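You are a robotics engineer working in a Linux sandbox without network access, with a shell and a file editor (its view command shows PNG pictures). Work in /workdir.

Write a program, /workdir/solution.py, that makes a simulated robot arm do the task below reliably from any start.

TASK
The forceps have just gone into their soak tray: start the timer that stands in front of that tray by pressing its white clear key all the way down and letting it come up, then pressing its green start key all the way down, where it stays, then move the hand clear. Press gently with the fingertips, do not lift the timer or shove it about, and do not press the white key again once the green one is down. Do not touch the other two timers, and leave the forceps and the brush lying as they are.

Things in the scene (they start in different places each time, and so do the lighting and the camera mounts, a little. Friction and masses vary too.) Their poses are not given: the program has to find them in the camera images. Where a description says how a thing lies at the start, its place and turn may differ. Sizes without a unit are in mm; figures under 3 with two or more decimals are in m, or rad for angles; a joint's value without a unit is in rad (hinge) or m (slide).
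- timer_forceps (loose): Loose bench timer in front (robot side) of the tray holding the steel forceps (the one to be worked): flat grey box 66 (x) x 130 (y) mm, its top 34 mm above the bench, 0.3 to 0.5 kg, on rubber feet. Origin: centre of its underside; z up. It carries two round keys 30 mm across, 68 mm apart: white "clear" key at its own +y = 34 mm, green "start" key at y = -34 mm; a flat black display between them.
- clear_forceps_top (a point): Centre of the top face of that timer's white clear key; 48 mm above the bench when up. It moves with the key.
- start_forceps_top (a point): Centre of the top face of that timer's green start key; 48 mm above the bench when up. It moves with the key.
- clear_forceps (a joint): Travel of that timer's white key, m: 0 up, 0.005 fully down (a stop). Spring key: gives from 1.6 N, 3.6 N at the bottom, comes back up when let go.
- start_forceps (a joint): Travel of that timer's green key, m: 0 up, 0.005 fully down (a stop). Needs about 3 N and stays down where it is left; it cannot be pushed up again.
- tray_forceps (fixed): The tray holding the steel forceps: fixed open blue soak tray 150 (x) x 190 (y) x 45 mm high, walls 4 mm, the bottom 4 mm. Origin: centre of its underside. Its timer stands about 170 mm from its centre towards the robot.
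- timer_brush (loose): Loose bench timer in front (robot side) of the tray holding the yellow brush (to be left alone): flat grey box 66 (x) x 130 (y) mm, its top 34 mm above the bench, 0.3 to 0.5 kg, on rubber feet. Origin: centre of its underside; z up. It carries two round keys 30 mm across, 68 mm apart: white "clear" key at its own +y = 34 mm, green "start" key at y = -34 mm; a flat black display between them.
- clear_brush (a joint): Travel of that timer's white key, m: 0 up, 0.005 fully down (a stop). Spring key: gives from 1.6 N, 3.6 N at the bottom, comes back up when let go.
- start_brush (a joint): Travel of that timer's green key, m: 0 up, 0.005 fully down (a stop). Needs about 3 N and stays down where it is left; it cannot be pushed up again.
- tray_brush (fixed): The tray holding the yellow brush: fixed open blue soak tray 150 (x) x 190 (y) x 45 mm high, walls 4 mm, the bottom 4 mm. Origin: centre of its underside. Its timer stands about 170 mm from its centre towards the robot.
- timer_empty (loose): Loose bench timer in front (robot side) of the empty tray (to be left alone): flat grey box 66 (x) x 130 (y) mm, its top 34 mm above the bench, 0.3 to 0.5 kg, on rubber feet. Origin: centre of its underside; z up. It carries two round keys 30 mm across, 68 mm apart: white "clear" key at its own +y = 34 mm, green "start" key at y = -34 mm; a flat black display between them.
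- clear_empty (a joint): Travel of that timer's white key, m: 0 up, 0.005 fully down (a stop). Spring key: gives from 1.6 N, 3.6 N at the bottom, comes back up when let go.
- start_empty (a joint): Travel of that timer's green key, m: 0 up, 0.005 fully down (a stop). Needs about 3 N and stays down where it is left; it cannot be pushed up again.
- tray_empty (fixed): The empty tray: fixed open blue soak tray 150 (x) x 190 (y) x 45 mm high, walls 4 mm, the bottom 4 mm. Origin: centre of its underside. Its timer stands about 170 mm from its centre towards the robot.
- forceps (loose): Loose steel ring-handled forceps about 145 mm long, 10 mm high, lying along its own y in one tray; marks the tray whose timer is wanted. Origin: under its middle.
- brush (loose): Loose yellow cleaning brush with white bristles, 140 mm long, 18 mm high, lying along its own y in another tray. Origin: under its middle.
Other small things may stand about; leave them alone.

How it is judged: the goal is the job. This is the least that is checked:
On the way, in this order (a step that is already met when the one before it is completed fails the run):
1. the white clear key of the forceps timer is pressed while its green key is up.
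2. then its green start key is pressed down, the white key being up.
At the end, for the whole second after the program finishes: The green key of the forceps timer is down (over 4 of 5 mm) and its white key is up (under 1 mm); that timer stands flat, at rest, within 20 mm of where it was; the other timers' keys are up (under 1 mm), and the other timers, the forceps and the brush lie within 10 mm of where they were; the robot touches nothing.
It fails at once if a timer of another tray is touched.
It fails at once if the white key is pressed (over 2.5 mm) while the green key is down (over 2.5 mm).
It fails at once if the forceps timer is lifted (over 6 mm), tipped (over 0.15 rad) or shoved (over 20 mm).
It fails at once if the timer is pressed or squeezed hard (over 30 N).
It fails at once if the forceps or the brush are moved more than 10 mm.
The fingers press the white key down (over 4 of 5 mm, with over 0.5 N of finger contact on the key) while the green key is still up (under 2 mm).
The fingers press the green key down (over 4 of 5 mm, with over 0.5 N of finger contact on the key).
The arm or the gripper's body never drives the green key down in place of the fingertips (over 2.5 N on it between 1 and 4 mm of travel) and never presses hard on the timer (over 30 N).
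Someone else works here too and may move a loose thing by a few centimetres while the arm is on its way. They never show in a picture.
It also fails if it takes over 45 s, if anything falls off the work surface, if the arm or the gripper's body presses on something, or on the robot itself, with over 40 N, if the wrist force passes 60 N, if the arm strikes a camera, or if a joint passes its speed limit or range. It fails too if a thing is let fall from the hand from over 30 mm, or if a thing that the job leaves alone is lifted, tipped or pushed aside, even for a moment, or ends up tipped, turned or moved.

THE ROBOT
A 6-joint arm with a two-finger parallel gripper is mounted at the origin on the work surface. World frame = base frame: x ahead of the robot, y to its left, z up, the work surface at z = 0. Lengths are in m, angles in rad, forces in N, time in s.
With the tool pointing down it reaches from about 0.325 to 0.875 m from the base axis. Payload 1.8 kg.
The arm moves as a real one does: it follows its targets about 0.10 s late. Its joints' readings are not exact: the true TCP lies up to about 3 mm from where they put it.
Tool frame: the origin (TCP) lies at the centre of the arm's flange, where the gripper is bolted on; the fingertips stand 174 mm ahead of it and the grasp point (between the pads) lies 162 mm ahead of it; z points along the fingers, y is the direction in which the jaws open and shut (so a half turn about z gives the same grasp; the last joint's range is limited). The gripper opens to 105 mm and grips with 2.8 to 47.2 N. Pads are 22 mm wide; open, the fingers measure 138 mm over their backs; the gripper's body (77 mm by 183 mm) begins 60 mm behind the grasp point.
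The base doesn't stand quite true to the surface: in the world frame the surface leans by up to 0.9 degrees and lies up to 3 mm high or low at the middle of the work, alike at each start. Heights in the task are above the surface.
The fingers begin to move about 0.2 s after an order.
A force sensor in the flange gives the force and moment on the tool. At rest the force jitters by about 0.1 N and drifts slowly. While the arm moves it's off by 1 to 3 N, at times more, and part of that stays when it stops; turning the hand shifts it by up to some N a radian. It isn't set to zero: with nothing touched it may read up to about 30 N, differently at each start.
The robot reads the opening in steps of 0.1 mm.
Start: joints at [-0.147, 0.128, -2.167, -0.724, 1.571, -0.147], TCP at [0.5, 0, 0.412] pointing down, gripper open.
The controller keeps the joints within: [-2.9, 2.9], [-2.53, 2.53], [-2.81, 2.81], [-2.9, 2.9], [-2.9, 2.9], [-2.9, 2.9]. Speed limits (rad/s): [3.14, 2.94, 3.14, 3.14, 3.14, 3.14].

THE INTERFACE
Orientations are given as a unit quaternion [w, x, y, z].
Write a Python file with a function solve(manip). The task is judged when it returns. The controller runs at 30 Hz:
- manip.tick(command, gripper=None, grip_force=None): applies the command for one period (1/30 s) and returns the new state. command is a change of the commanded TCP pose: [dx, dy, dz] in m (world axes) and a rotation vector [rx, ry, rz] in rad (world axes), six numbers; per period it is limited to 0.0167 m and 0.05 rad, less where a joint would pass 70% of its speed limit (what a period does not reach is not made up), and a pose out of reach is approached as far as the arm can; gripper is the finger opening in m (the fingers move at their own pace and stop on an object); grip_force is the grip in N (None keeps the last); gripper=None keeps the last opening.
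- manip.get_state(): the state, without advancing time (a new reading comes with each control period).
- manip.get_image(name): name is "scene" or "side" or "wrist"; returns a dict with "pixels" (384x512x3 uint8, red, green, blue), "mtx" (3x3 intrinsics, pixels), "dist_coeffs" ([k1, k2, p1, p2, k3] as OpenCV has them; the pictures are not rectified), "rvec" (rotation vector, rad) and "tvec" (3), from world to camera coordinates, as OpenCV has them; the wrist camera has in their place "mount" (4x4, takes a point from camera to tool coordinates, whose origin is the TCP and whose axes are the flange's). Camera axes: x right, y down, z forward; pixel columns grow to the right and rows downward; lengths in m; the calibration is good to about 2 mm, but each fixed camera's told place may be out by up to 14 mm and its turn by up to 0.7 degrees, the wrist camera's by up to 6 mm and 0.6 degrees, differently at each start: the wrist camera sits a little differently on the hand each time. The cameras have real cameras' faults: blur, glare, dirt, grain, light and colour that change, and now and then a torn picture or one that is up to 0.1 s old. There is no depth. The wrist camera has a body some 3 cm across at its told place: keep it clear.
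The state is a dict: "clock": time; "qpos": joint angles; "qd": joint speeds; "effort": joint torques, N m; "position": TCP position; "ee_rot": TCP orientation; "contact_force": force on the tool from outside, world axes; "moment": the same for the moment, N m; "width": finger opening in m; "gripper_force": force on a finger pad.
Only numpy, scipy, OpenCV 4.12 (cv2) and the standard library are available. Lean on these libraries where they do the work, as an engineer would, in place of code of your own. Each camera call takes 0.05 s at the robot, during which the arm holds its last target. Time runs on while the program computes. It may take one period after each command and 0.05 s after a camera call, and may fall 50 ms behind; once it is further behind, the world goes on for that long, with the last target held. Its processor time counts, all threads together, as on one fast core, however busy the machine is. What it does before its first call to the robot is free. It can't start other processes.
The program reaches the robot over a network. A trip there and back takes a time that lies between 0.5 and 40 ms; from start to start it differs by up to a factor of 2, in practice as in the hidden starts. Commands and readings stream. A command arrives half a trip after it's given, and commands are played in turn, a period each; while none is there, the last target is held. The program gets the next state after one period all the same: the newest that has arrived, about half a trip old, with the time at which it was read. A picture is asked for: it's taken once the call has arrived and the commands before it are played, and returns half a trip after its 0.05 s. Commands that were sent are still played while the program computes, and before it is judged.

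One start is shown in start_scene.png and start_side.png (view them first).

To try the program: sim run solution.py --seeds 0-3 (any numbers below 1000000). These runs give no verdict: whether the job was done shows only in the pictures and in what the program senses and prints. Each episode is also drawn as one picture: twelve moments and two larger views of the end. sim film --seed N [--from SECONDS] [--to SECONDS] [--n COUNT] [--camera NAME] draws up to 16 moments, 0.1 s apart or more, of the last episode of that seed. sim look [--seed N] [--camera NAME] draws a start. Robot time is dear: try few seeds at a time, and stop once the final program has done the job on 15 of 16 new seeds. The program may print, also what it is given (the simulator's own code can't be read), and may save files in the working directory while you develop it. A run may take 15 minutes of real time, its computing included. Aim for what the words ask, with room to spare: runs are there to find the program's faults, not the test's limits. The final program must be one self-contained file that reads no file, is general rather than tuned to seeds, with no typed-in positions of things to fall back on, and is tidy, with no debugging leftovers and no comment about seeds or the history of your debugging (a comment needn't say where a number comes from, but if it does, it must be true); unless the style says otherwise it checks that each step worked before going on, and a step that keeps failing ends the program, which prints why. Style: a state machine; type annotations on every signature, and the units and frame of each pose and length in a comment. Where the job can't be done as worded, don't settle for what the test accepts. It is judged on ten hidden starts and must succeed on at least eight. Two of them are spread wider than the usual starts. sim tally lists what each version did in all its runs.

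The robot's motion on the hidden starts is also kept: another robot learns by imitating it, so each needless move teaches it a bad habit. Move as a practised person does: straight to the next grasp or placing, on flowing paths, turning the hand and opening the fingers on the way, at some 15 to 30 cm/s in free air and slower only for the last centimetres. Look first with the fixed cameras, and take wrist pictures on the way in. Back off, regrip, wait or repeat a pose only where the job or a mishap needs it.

View /workdir/start_scene.png

View /workdir/start_side.png

```bash
cd /workdir; ls -la; sim --help; sim run --help; sim look --help; sim film --help; nproc; python3 -V
```

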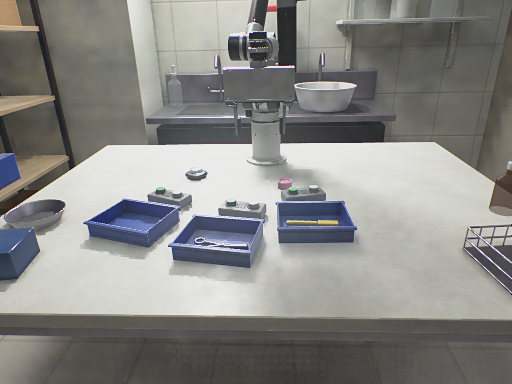

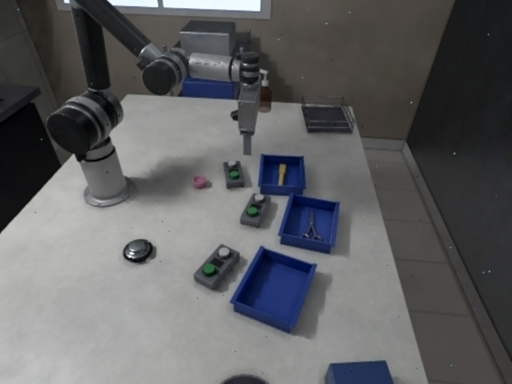

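```text
total 476
drwxr-xr-x  3 agent agent   4096 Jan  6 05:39 .
drwxr-xr-x 23 root  root    4096 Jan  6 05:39 ..
drwxr-xr-x  2 agent agent   4096 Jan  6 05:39 pics
-rw-r--r--  1 agent agent 260390 Jan  1  1970 start_scene.png
-rw-r--r--  1 agent agent 209415 Jan  1  1970 start_side.png
usage: sim [-h] {run,look,film,tally} ...

positional arguments:
  {run,look,film,tally}

options:
  -h, --help            show this help message and exit
usage: sim run [-h] [--seeds SEEDS] [--film] program

positional arguments:
  program

options:
  -h, --help     show this help message and exit
  --seeds SEEDS
  --film
usage: sim look [-h] [--seed SEED] [--camera CAMERA]

options:
  -h, --help       show this help message and exit
  --seed SEED
  --camera CAMERA
usage: sim film [-h] [--seed SEED] [--from START] [--to STOP] [--n N]
                [--camera CAMERA]

options:
  -h, --help       show this help message and exit
  --seed SEED
  --from START
  --to STOP
  --n N
  --camera CAMERA
4
Python 3.13.15
```

```bash
cd /workdir; mkdir -p data; cat > grab.py <<'E'
import pickle, numpy as np, os
def solve(manip):
    d={n:manip.get_image(n) for n in ("scene","side","wrist")}
    d['state']=manip.get_state()
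    d['side2']=manip.get_image('side'); d['scene2']=manip.get_image('scene')
    k=abs(hash(tuple(np.round(d['side']['tvec'],6).ravel().tolist())))%100000
    pickle.dump(d,open(f'data/s{k}.pkl','wb'))
    np.set_printoptions(precision=4,suppress=True)
    print(k,d['state'])
    for n in ("scene","side","wrist"): print(n,{a:np.array(b) for a,b in d[n].items() if a!='pixels'})
E
time sim run grab.py --seeds 0-1; sim look --seed 1 --camera wrist; sim look --seed 2; ls pics data; sim tally
```

```text
seed 0: ran (1.61 s)
  peaks (forces smoothed over 0.04 s; joint_speed as a share of its limit): {'wrist_N': 0.01, 'joint_speed': 0.0}
  printed:
    26725 {'clock': 0.1833, 'qpos': array([-0.1467,  0.1288, -2.1679, -0.7237,  1.5708, -0.1467]), 'qd': array([ 0.0016,  0.0005, -0.0005, -0.0019, -0.0011, -0.0003]), 'effort': array([  0.0841, -27.4316,  20.3534,  -3.2827,  -0.0072,  -0.0076]), 'position': array([0.4998, 0.    , 0.4116]), 'ee_rot': array([-0.0002,  1.    , -0.    , -0.0011]), 'contact_force': array([  6.6761,  12.6683, -20.9046]), 'moment': array([ 0.2313, -0.1811, -0.0334]), 'gripper_force': 0.0, 'width': 0.105376}
    scene {'mtx': array([[368.5973,   0.    , 257.532 ],
           [  0.    , 368.7093, 191.9427],
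           [  0.    ,   0.    ,   1.    ]]), 'dist_coeffs': array([0., 0., 0., 0., 0.]), 'rvec': array([ 1.5061,  1.5735, -0.9724]), 'tvec': array([ 0.0206, -0.162 ,  1.5577])}
    side {'mtx': array([[340.928,   0.   , 255.5  ],
           [  0.   , 340.928, 191.5  ],
           [  0.   ,   0.   ,   1.   ]]), 'dist_coeffs': array([-0.05,  0.06,  0.  ,  0.  ,  0.  ]), 'rvec': array([ 2.2438,  0.0985, -0.0366]), 'tvec': array([-0.5088,  0.0082,  1.2172])}
    wrist {'mtx': array([[345.92,   0.  , 256.3 ],
           [  0.  , 345.76, 191.82],
           [  0.  ,   0.  ,   1.  ]]), 'dist_coeffs': array([-0.028 ,  0.0185,  0.    ,  0.    ,  0.    ]), 'mount': array([[ 0.0007, -0.9521, -0.3057,  0.0846],
           [ 1.    ,  0.0008, -0.0002,  0.0176],
           [ 0.0004, -0.3057,  0.9521,  0.0206],
           [ 0.    ,  0.    ,  0.    ,  1.    ]])}
seed 1: ran (1.66 s)
  peaks (forces smoothed over 0.04 s; joint_speed as a share of its limit): {'wrist_N': 0.01, 'joint_speed': 0.0}
  printed:
    75523 {'clock': 0.2083, 'qpos': array([-0.1467,  0.1288, -2.1679, -0.7237,  1.5708, -0.1467]), 'qd': array([-0.0017, -0.001 ,  0.0023, -0.0022,  0.0001, -0.0016]), 'effort': array([  0.0908, -27.659 ,  20.5231,  -3.2794,  -0.0058,   0.0023]), 'position': array([0.4998, 0.    , 0.4116]), 'ee_rot': array([-0.0002,  1.    , -0.    , -0.0011]), 'contact_force': array([  1.6735, -11.9294,  -5.452 ]), 'moment': array([-0.036 ,  0.0707, -0.1838]), 'gripper_force': 0.0, 'width': 0.105376}
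    scene {'mtx': array([[368.5973,   0.    , 257.532 ],
           [  0.    , 368.7093, 191.9427],
           [  0.    ,   0.    ,   1.    ]]), 'dist_coeffs': array([0., 0., 0., 0., 0.]), 'rvec': array([ 1.5076,  1.5354, -0.9714]), 'tvec': array([ 0.0024, -0.1729,  1.5473])}
    side {'mtx': array([[340.928,   0.   , 255.5  ],
           [  0.   , 340.928, 191.5  ],
           [  0.   ,   0.   ,   1.   ]]), 'dist_coeffs': array([-0.05,  0.06,  0.  ,  0.  ,  0.  ]), 'rvec': array([ 2.2627,  0.0559, -0.0527]), 'tvec': array([-0.5122,  0.0267,  1.2152])}
    wrist {'mtx': array([[345.92,   0.  , 256.3 ],
           [  0.  , 345.76, 191.82],
           [  0.  ,   0.  ,   1.  ]]), 'dist_coeffs': array([-0.028 ,  0.0185,  0.    ,  0.    ,  0.    ]), 'mount': array([[ 0.0007, -0.9521, -0.3057,  0.0846],
           [ 1.    ,  0.0008, -0.0002,  0.0176],
           [ 0.0004, -0.3057,  0.9521,  0.0206],
           [ 0.    ,  0.    ,  0.    ,  1.    ]])}
2 run
picture: /workdir/pics/look_1.png
picture: /workdir/pics/look_2.png
data:
s26725.pkl
s75523.pkl

pics:
look_1.png
look_2.png
version 1, grab.py: 2 runs, on seeds 0-1; peak wrist force 0 N, highest fall 0 mm, largest shift of a thing to be left alone 0 mm
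The program as it stands hasn't run.

real	0m5.272s
user	0m0.038s
sys	0m0.004s
```

View /workdir/pics/look_1.png

View /workdir/pics/look_2.png

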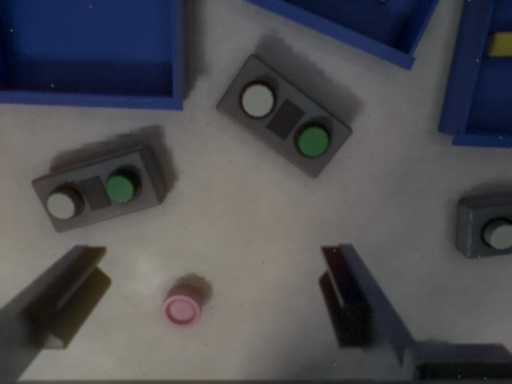

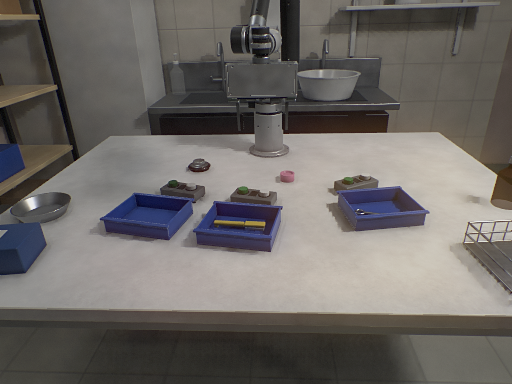

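```bash
cd /workdir; mkdir -p looks; time for s in $(seq 0 23); do for c in scene side wrist; do sim look --seed $s --camera $c >/dev/null; mv pics/look_$s.png looks/${c}_$s.png; done; done
python3 -c "
import cv2,numpy as np
for c in ('scene','side','wrist'):
  for b in (0,12):
    im=[cv2.imread(f'looks/{c}_{s}.png') for s in range(b,b+12)]
    cv2.imwrite(f'pics/m_{c}{b}.png',np.vstack([np.hstack(im[i:i+4]) for i in range(0,12,4)]))
"
```

View /workdir/pics/m_side0.png

View /workdir/pics/m_scene0.png

View /workdir/pics/m_wrist0.png

```text
mv: cannot stat 'pics/look_0.png': No such file or directory
mv: cannot stat 'pics/look_0.png': No such file or directory
mv: cannot stat 'pics/look_0.png': No such file or directory
mv: cannot stat 'pics/look_1.png': No such file or directory
mv: cannot stat 'pics/look_1.png': No such file or directory
mv: cannot stat 'pics/look_2.png': No such file or directory
mv: cannot stat 'pics/look_2.png': No such file or directory
mv: cannot stat 'pics/look_3.png': No such file or directory
mv: cannot stat 'pics/look_3.png': No such file or directory
mv: cannot stat 'pics/look_4.png': No such file or directory
mv: cannot stat 'pics/look_4.png': No such file or directory
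mv: cannot stat 'pics/look_5.png': No such file or directory
mv: cannot stat 'pics/look_5.png': No such file or directory
mv: cannot stat 'pics/look_6.png': No such file or directory
mv: cannot stat 'pics/look_6.png': No such file or directory
mv: cannot stat 'pics/look_7.png': No such file or directory
mv: cannot stat 'pics/look_7.png': No such file or directory
mv: cannot stat 'pics/look_8.png': No such file or directory
mv: cannot stat 'pics/look_8.png': No such file or directory
mv: cannot stat 'pics/look_9.png': No such file or directory
mv: cannot stat 'pics/look_9.png': No such file or directory
mv: cannot stat 'pics/look_10.png': No such file or directory
mv: cannot stat 'pics/look_10.png': No such file or directory
mv: cannot stat 'pics/look_11.png': No such file or directory
mv: cannot stat 'pics/look_11.png': No such file or directory
mv: cannot stat 'pics/look_12.png': No such file or directory
mv: cannot stat 'pics/look_12.png': No such file or directory
mv: cannot stat 'pics/look_13.png': No such file or directory
mv: cannot stat 'pics/look_13.png': No such file or directory
mv: cannot stat 'pics/look_14.png': No such file or directory
mv: cannot stat 'pics/look_14.png': No such file or directory
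mv: cannot stat 'pics/look_15.png': No such file or directory
mv: cannot stat 'pics/look_15.png': No such file or directory
mv: cannot stat 'pics/look_16.png': No such file or directory
mv: cannot stat 'pics/look_16.png': No such file or directory
mv: cannot stat 'pics/look_17.png': No such file or directory
mv: cannot stat 'pics/look_17.png': No such file or directory
mv: cannot stat 'pics/look_18.png': No such file or directory
mv: cannot stat 'pics/look_18.png': No such file or directory
mv: cannot stat 'pics/look_19.png': No such file or directory
mv: cannot stat 'pics/look_19.png': No such file or directory
mv: cannot stat 'pics/look_20.png': No such file or directory
mv: cannot stat 'pics/look_20.png': No such file or directory
mv: cannot stat 'pics/look_21.png': No such file or directory
mv: cannot stat 'pics/look_21.png': No such file or directory
mv: cannot stat 'pics/look_22.png': No such file or directory
mv: cannot stat 'pics/look_22.png': No such file or directory
mv: cannot stat 'pics/look_23.png': No such file or directory
mv: cannot stat 'pics/look_23.png': No such file or directory

real	2m7.008s
user	0m3.030s
sys	0m0.819s
[ WARN:0@0.025] global loadsave.cpp:275 findDecoder imread_('looks/scene_0.png'): can't open/read file: check file path/integrity
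Traceback (most recent call last):
  File "<string>", line 6, in <module>
    cv2.imwrite(f'pics/m_{c}{b}.png',np.vstack([np.hstack(im[i:i+4]) for i in range(0,12,4)]))
                                                ~~~~~~~~~^^^^^^^^^^^
ValueError: all the input arrays must have same number of dimensions, but the array at index 0 has 1 dimension(s) and the array at index 1 has 3 dimension(s)
```

```text
The path /workdir/pics/m_side0.png does not exist. Please provide a valid path.
```

```text
The path /workdir/pics/m_scene0.png does not exist. Please provide a valid path.
```

```text
The path /workdir/pics/m_wrist0.png does not exist. Please provide a valid path.
```

```bash
cd /workdir; ls pics looks; sim look --seed 3 --camera side;  sim look --seed 3 --camera scene
```

```text
looks:
scene_1.png
scene_10.png
scene_11.png
scene_12.png
scene_13.png
scene_14.png
scene_15.png
scene_16.png
scene_17.png
scene_18.png
scene_19.png
scene_2.png
scene_20.png
scene_21.png
scene_22.png
scene_23.png
scene_3.png
scene_4.png
scene_5.png
scene_6.png
scene_7.png
scene_8.png
scene_9.png

pics:
look_24.png
look_25.png
look_26.png
look_27.png
look_28.png
look_29.png
look_30.png
look_31.png
look_32.png
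look_33.png
look_34.png
look_35.png
look_36.png
look_37.png
look_38.png
look_39.png
look_40.png
look_41.png
look_42.png
look_43.png
look_44.png
look_45.png
look_46.png
look_47.png
look_48.png
look_49.png
look_50.png
look_51.png
look_52.png
look_53.png
look_54.png
look_55.png
look_56.png
look_57.png
look_58.png
look_59.png
look_60.png
look_61.png
look_62.png
look_63.png
look_64.png
look_65.png
look_66.png
look_67.png
look_68.png
look_69.png
look_70.png
look_71.png
look_72.png
look_73.png
look_74.png
picture: /workdir/pics/look_75.png
picture: /workdir/pics/look_76.png
```

```bash
cd /workdir; for i in $(seq 1 23); do mv looks/scene_$i.png pics/look_$i.png; done
python3 -c "
import cv2,numpy as np,os
for k,c in enumerate(('scene','side','wrist')):
  for s in range(24): os.rename(f'pics/look_{3+3*s+k}.png',f'looks/{c}_{s}.png')
  for b in (0,12):
    im=[cv2.imread(f'looks/{c}_{s}.png') for s in range(b,b+12)]
    cv2.imwrite(f'pics/m_{c}{b}.png',np.vstack([np.hstack(im[i:i+4]) for i in range(0,12,4)]))
"
```

View /workdir/pics/m_side0.png

View /workdir/pics/m_scene0.png

View /workdir/pics/m_wrist0.png

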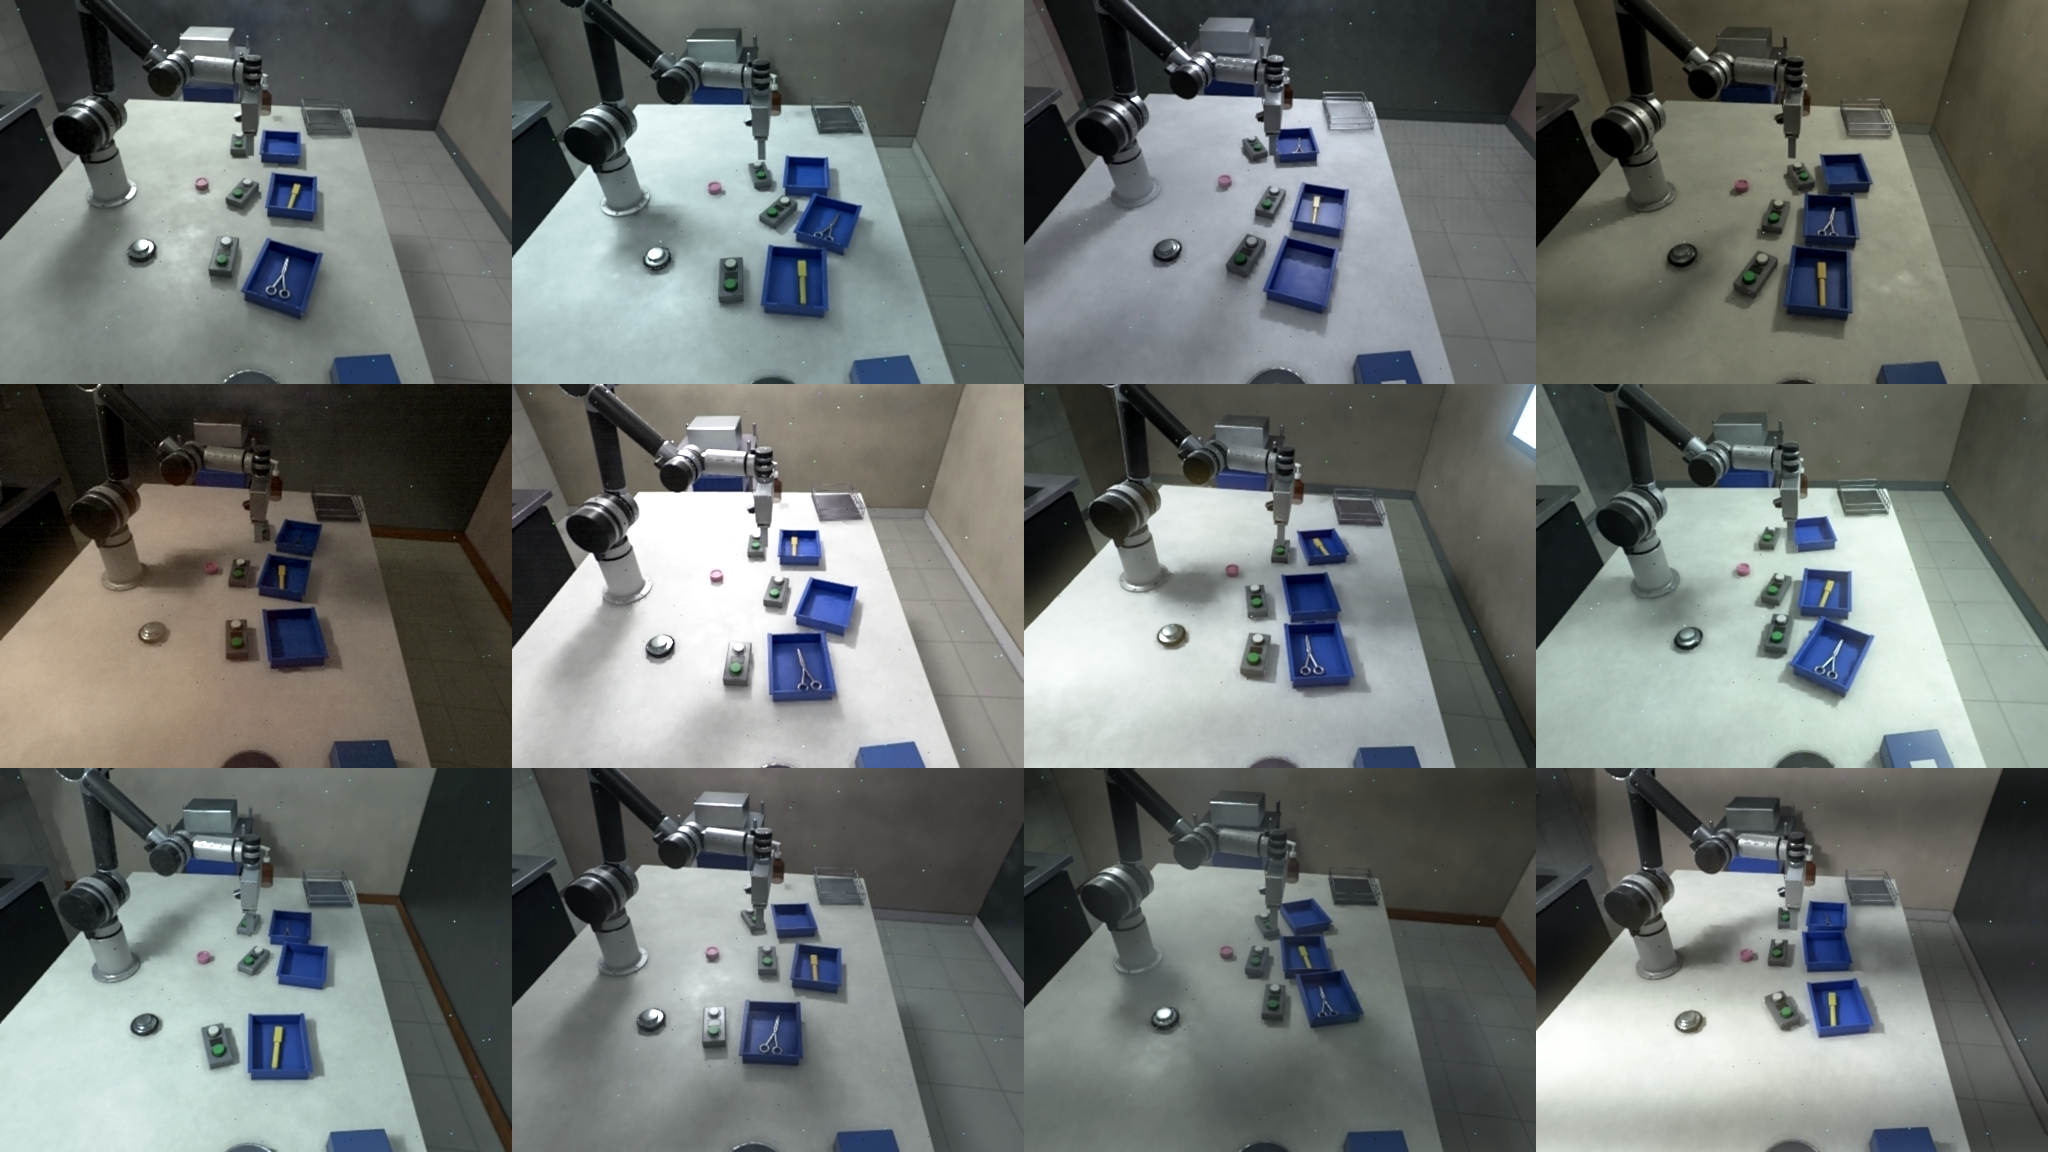

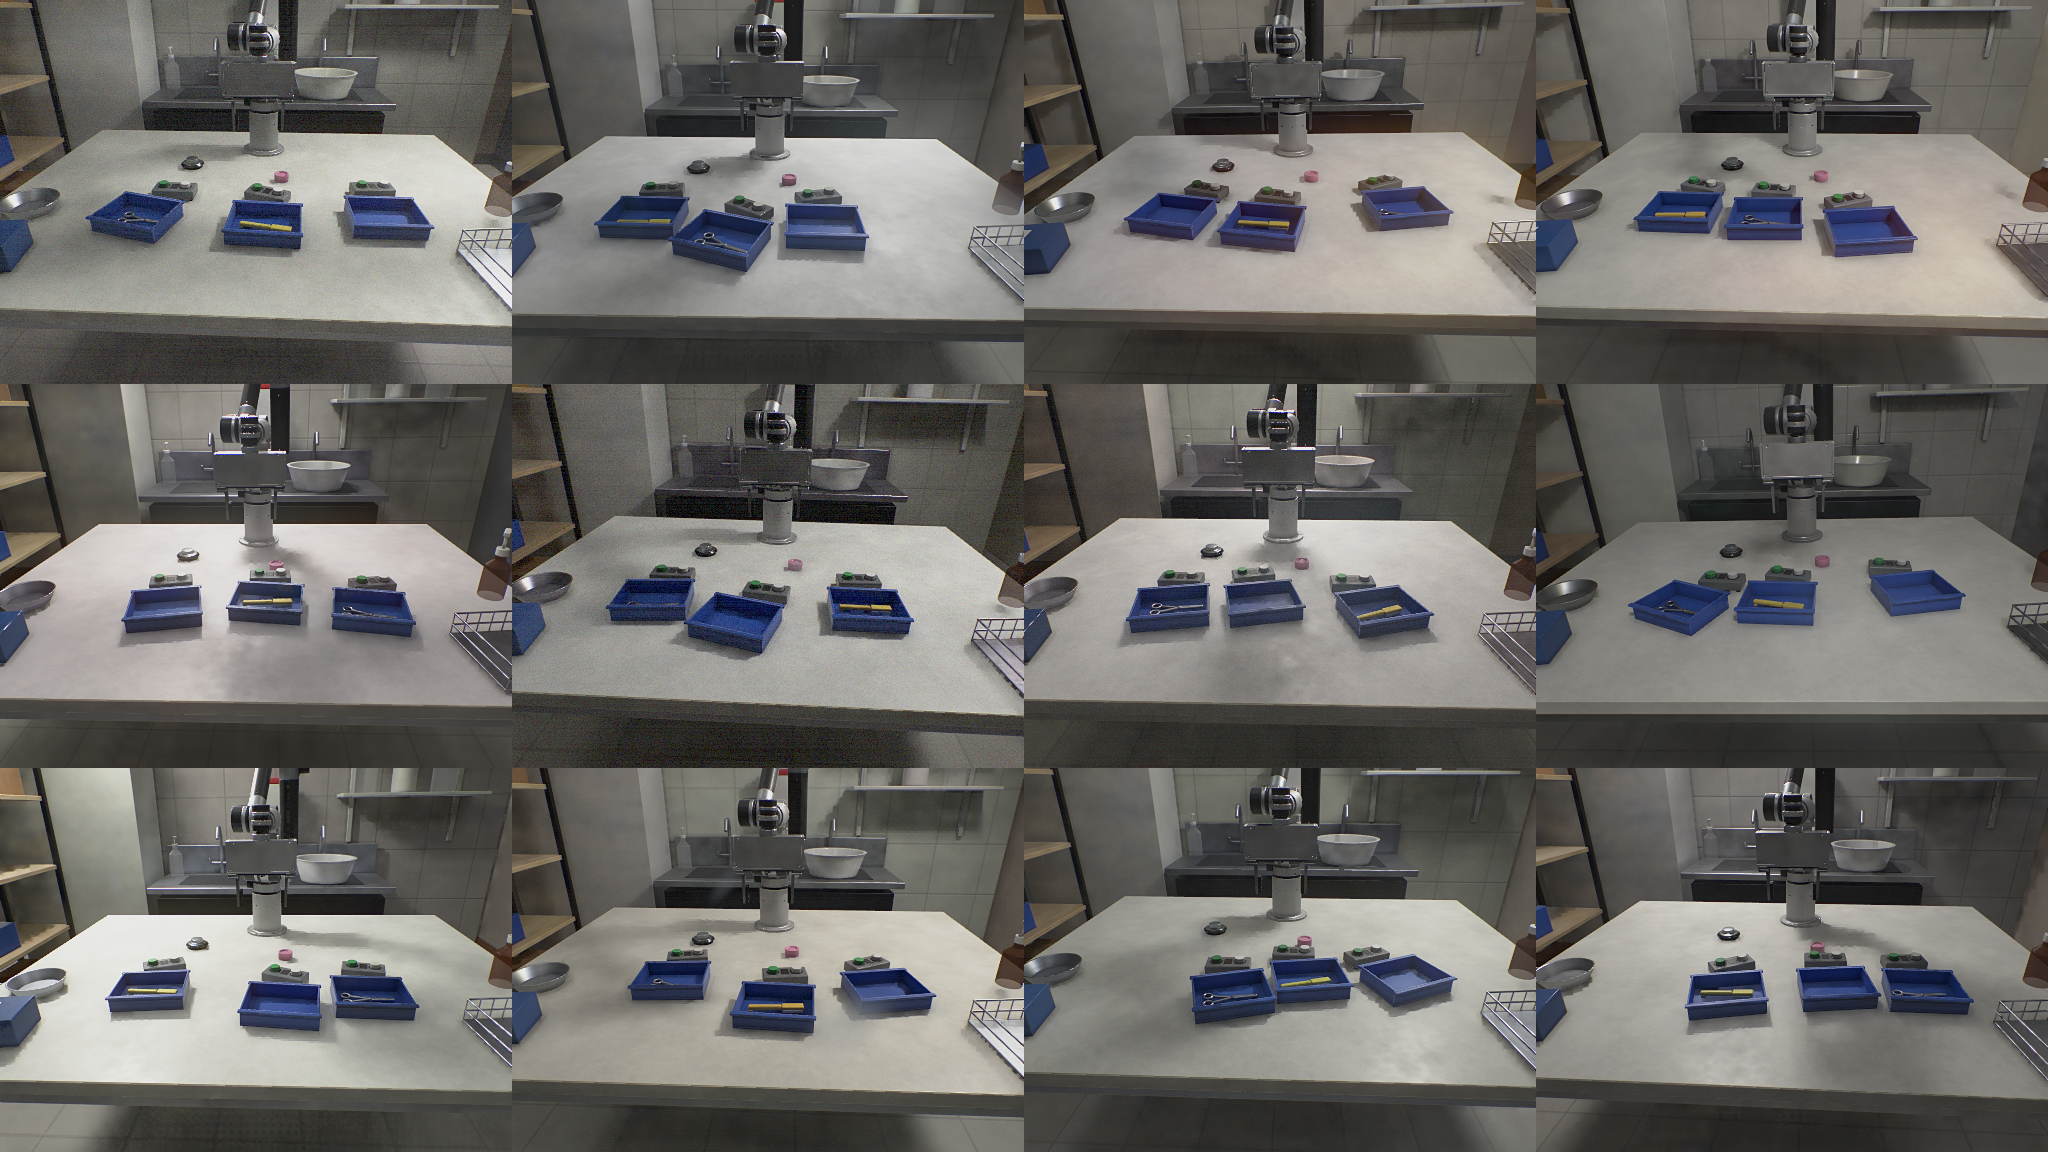

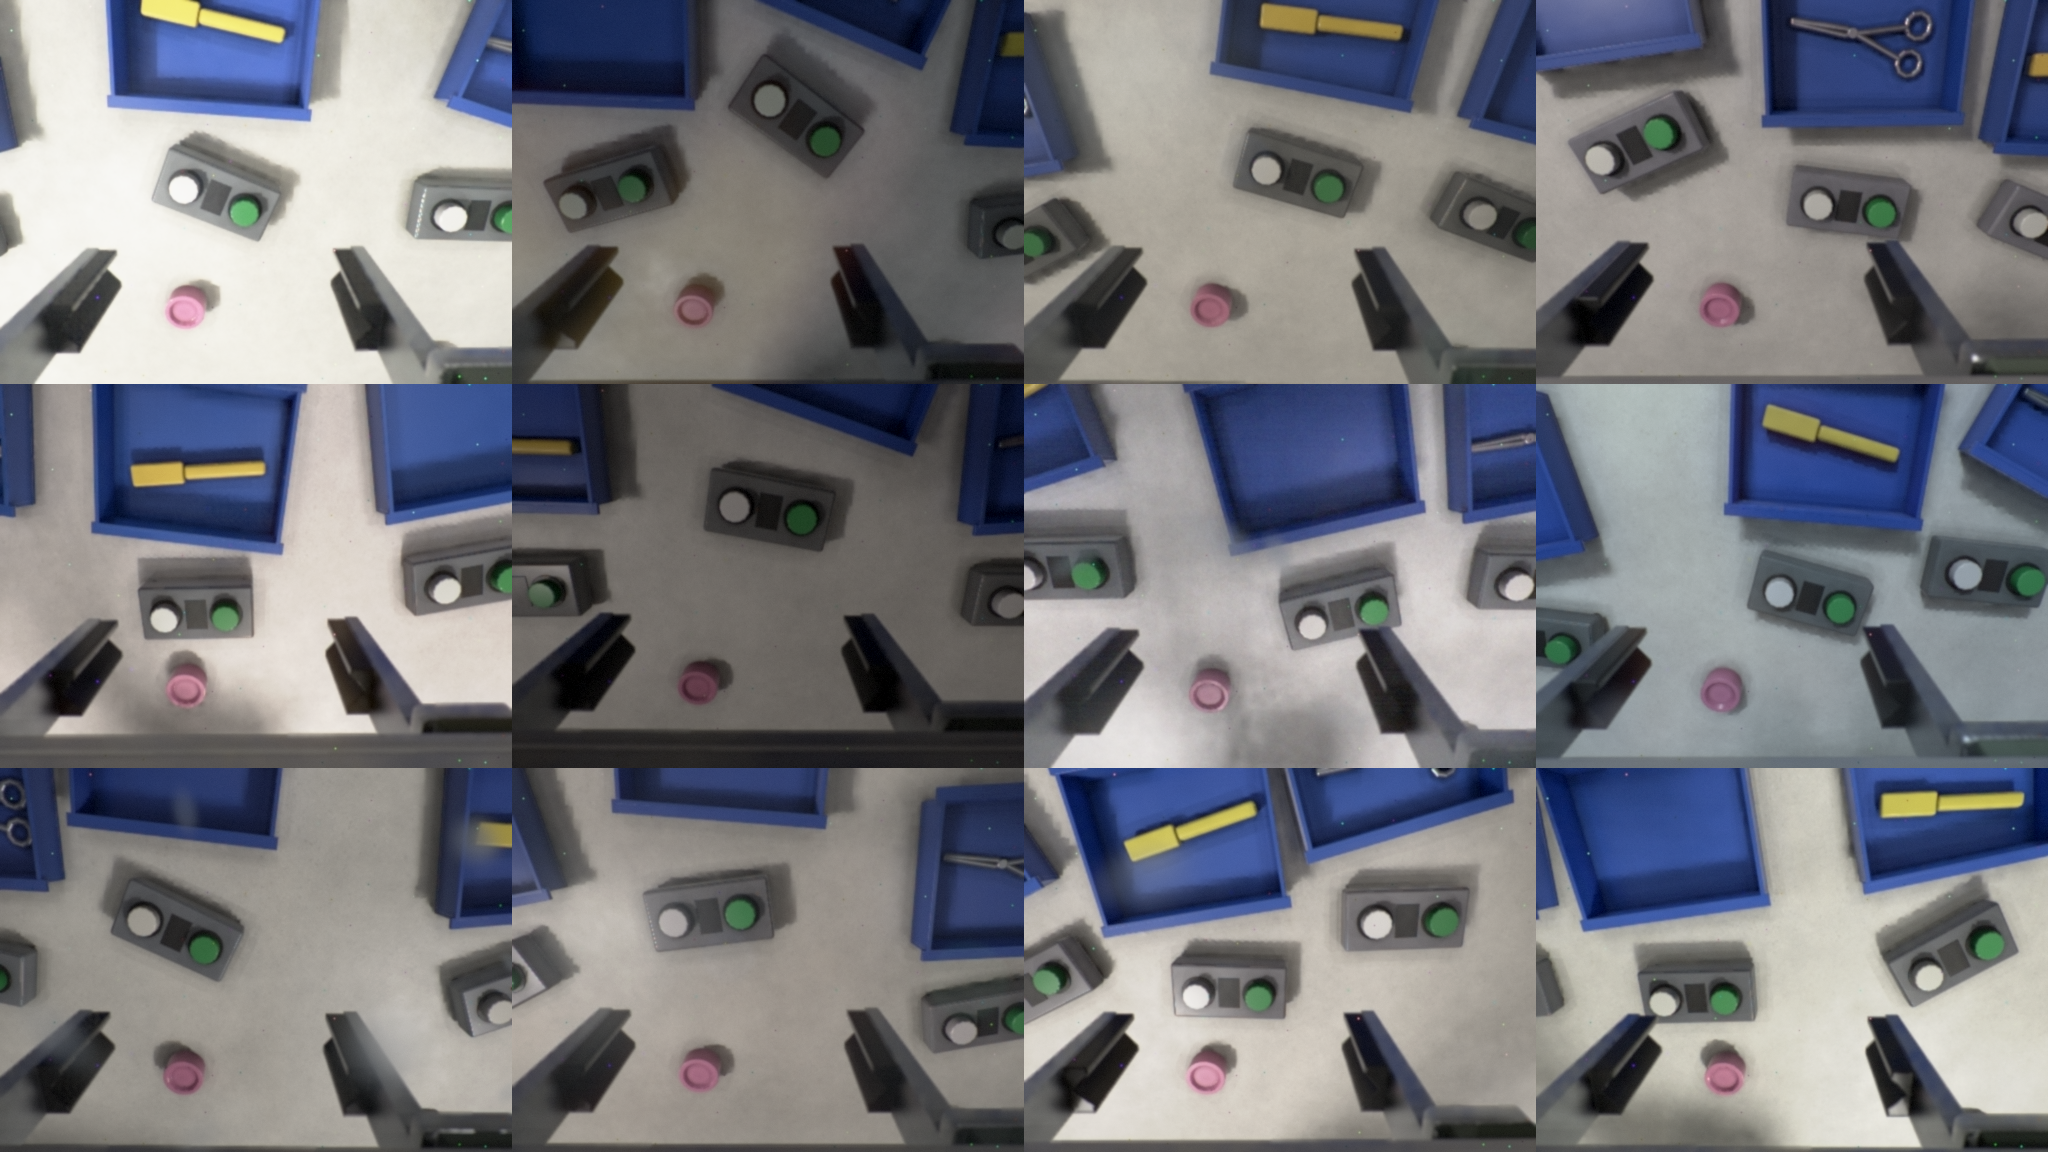

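```bash
cd /workdir; rm data/*; cat > grab.py <<'E'
import pickle, numpy as np, os
def solve(manip):
    d={'scene':[],'side':[]}
    for i in range(3):
        for n in d: d[n].append(manip.get_image(n))
    d['wrist']=manip.get_image('wrist'); d['state']=manip.get_state()
    k=abs(hash(tuple(np.round(d['side'][0]['tvec'],6).ravel().tolist())))%100000
    pickle.dump(d,open(f'data/k{k}.pkl','wb'))
    print('KEY',k)
E
sim run grab.py --seeds 0-11 > g.log; python3 - <<'E'
import re,os,pickle,cv2,numpy as np
t=open('g.log').read()
for s,k in re.findall(r'seed (\d+):.*?KEY (\d+)',t,re.S): os.rename(f'data/k{k}.pkl',f'data/s{s}.pkl')
rows=[]
for s in (4,5,8,11):
    d=pickle.load(open(f'data/s{s}.pkl','rb'))
    rows.append(np.hstack([im['pixels'][110:330,200:370] for im in d['side']]+[d['scene'][0]['pixels'][100:320,80:440]]))
    for n in('scene','side'):
        R=cv2.Rodrigues(np.array(d[n][0]['rvec']))[0]; print(n,-R.T@np.ravel(d[n][0]['tvec']),d['state']['clock'])
cv2.imwrite('pics/t.png',cv2.resize(np.vstack(rows)[...,::-1],None,fx=2,fy=2,interpolation=cv2.INTER_CUBIC))
E
```

View /workdir/pics/t.png

View /workdir/pics/m_side12.png

```text
scene [1.48514895 0.05354577 0.52649595] 0.4917
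side [ 0.59526854 -0.91597007  0.80117962] 0.4917
scene [1.48003177 0.02475798 0.522935  ] 0.4917
side [ 0.55865927 -0.89018618  0.79598208] 0.4917
scene [1.50795629 0.03580935 0.49580281] 0.4667
side [ 0.59250296 -0.90229316  0.81518077] 0.4667
scene [1.46318317 0.05045323 0.51912972] 0.4333
side [ 0.58967288 -0.90233804  0.82221993] 0.4333
```

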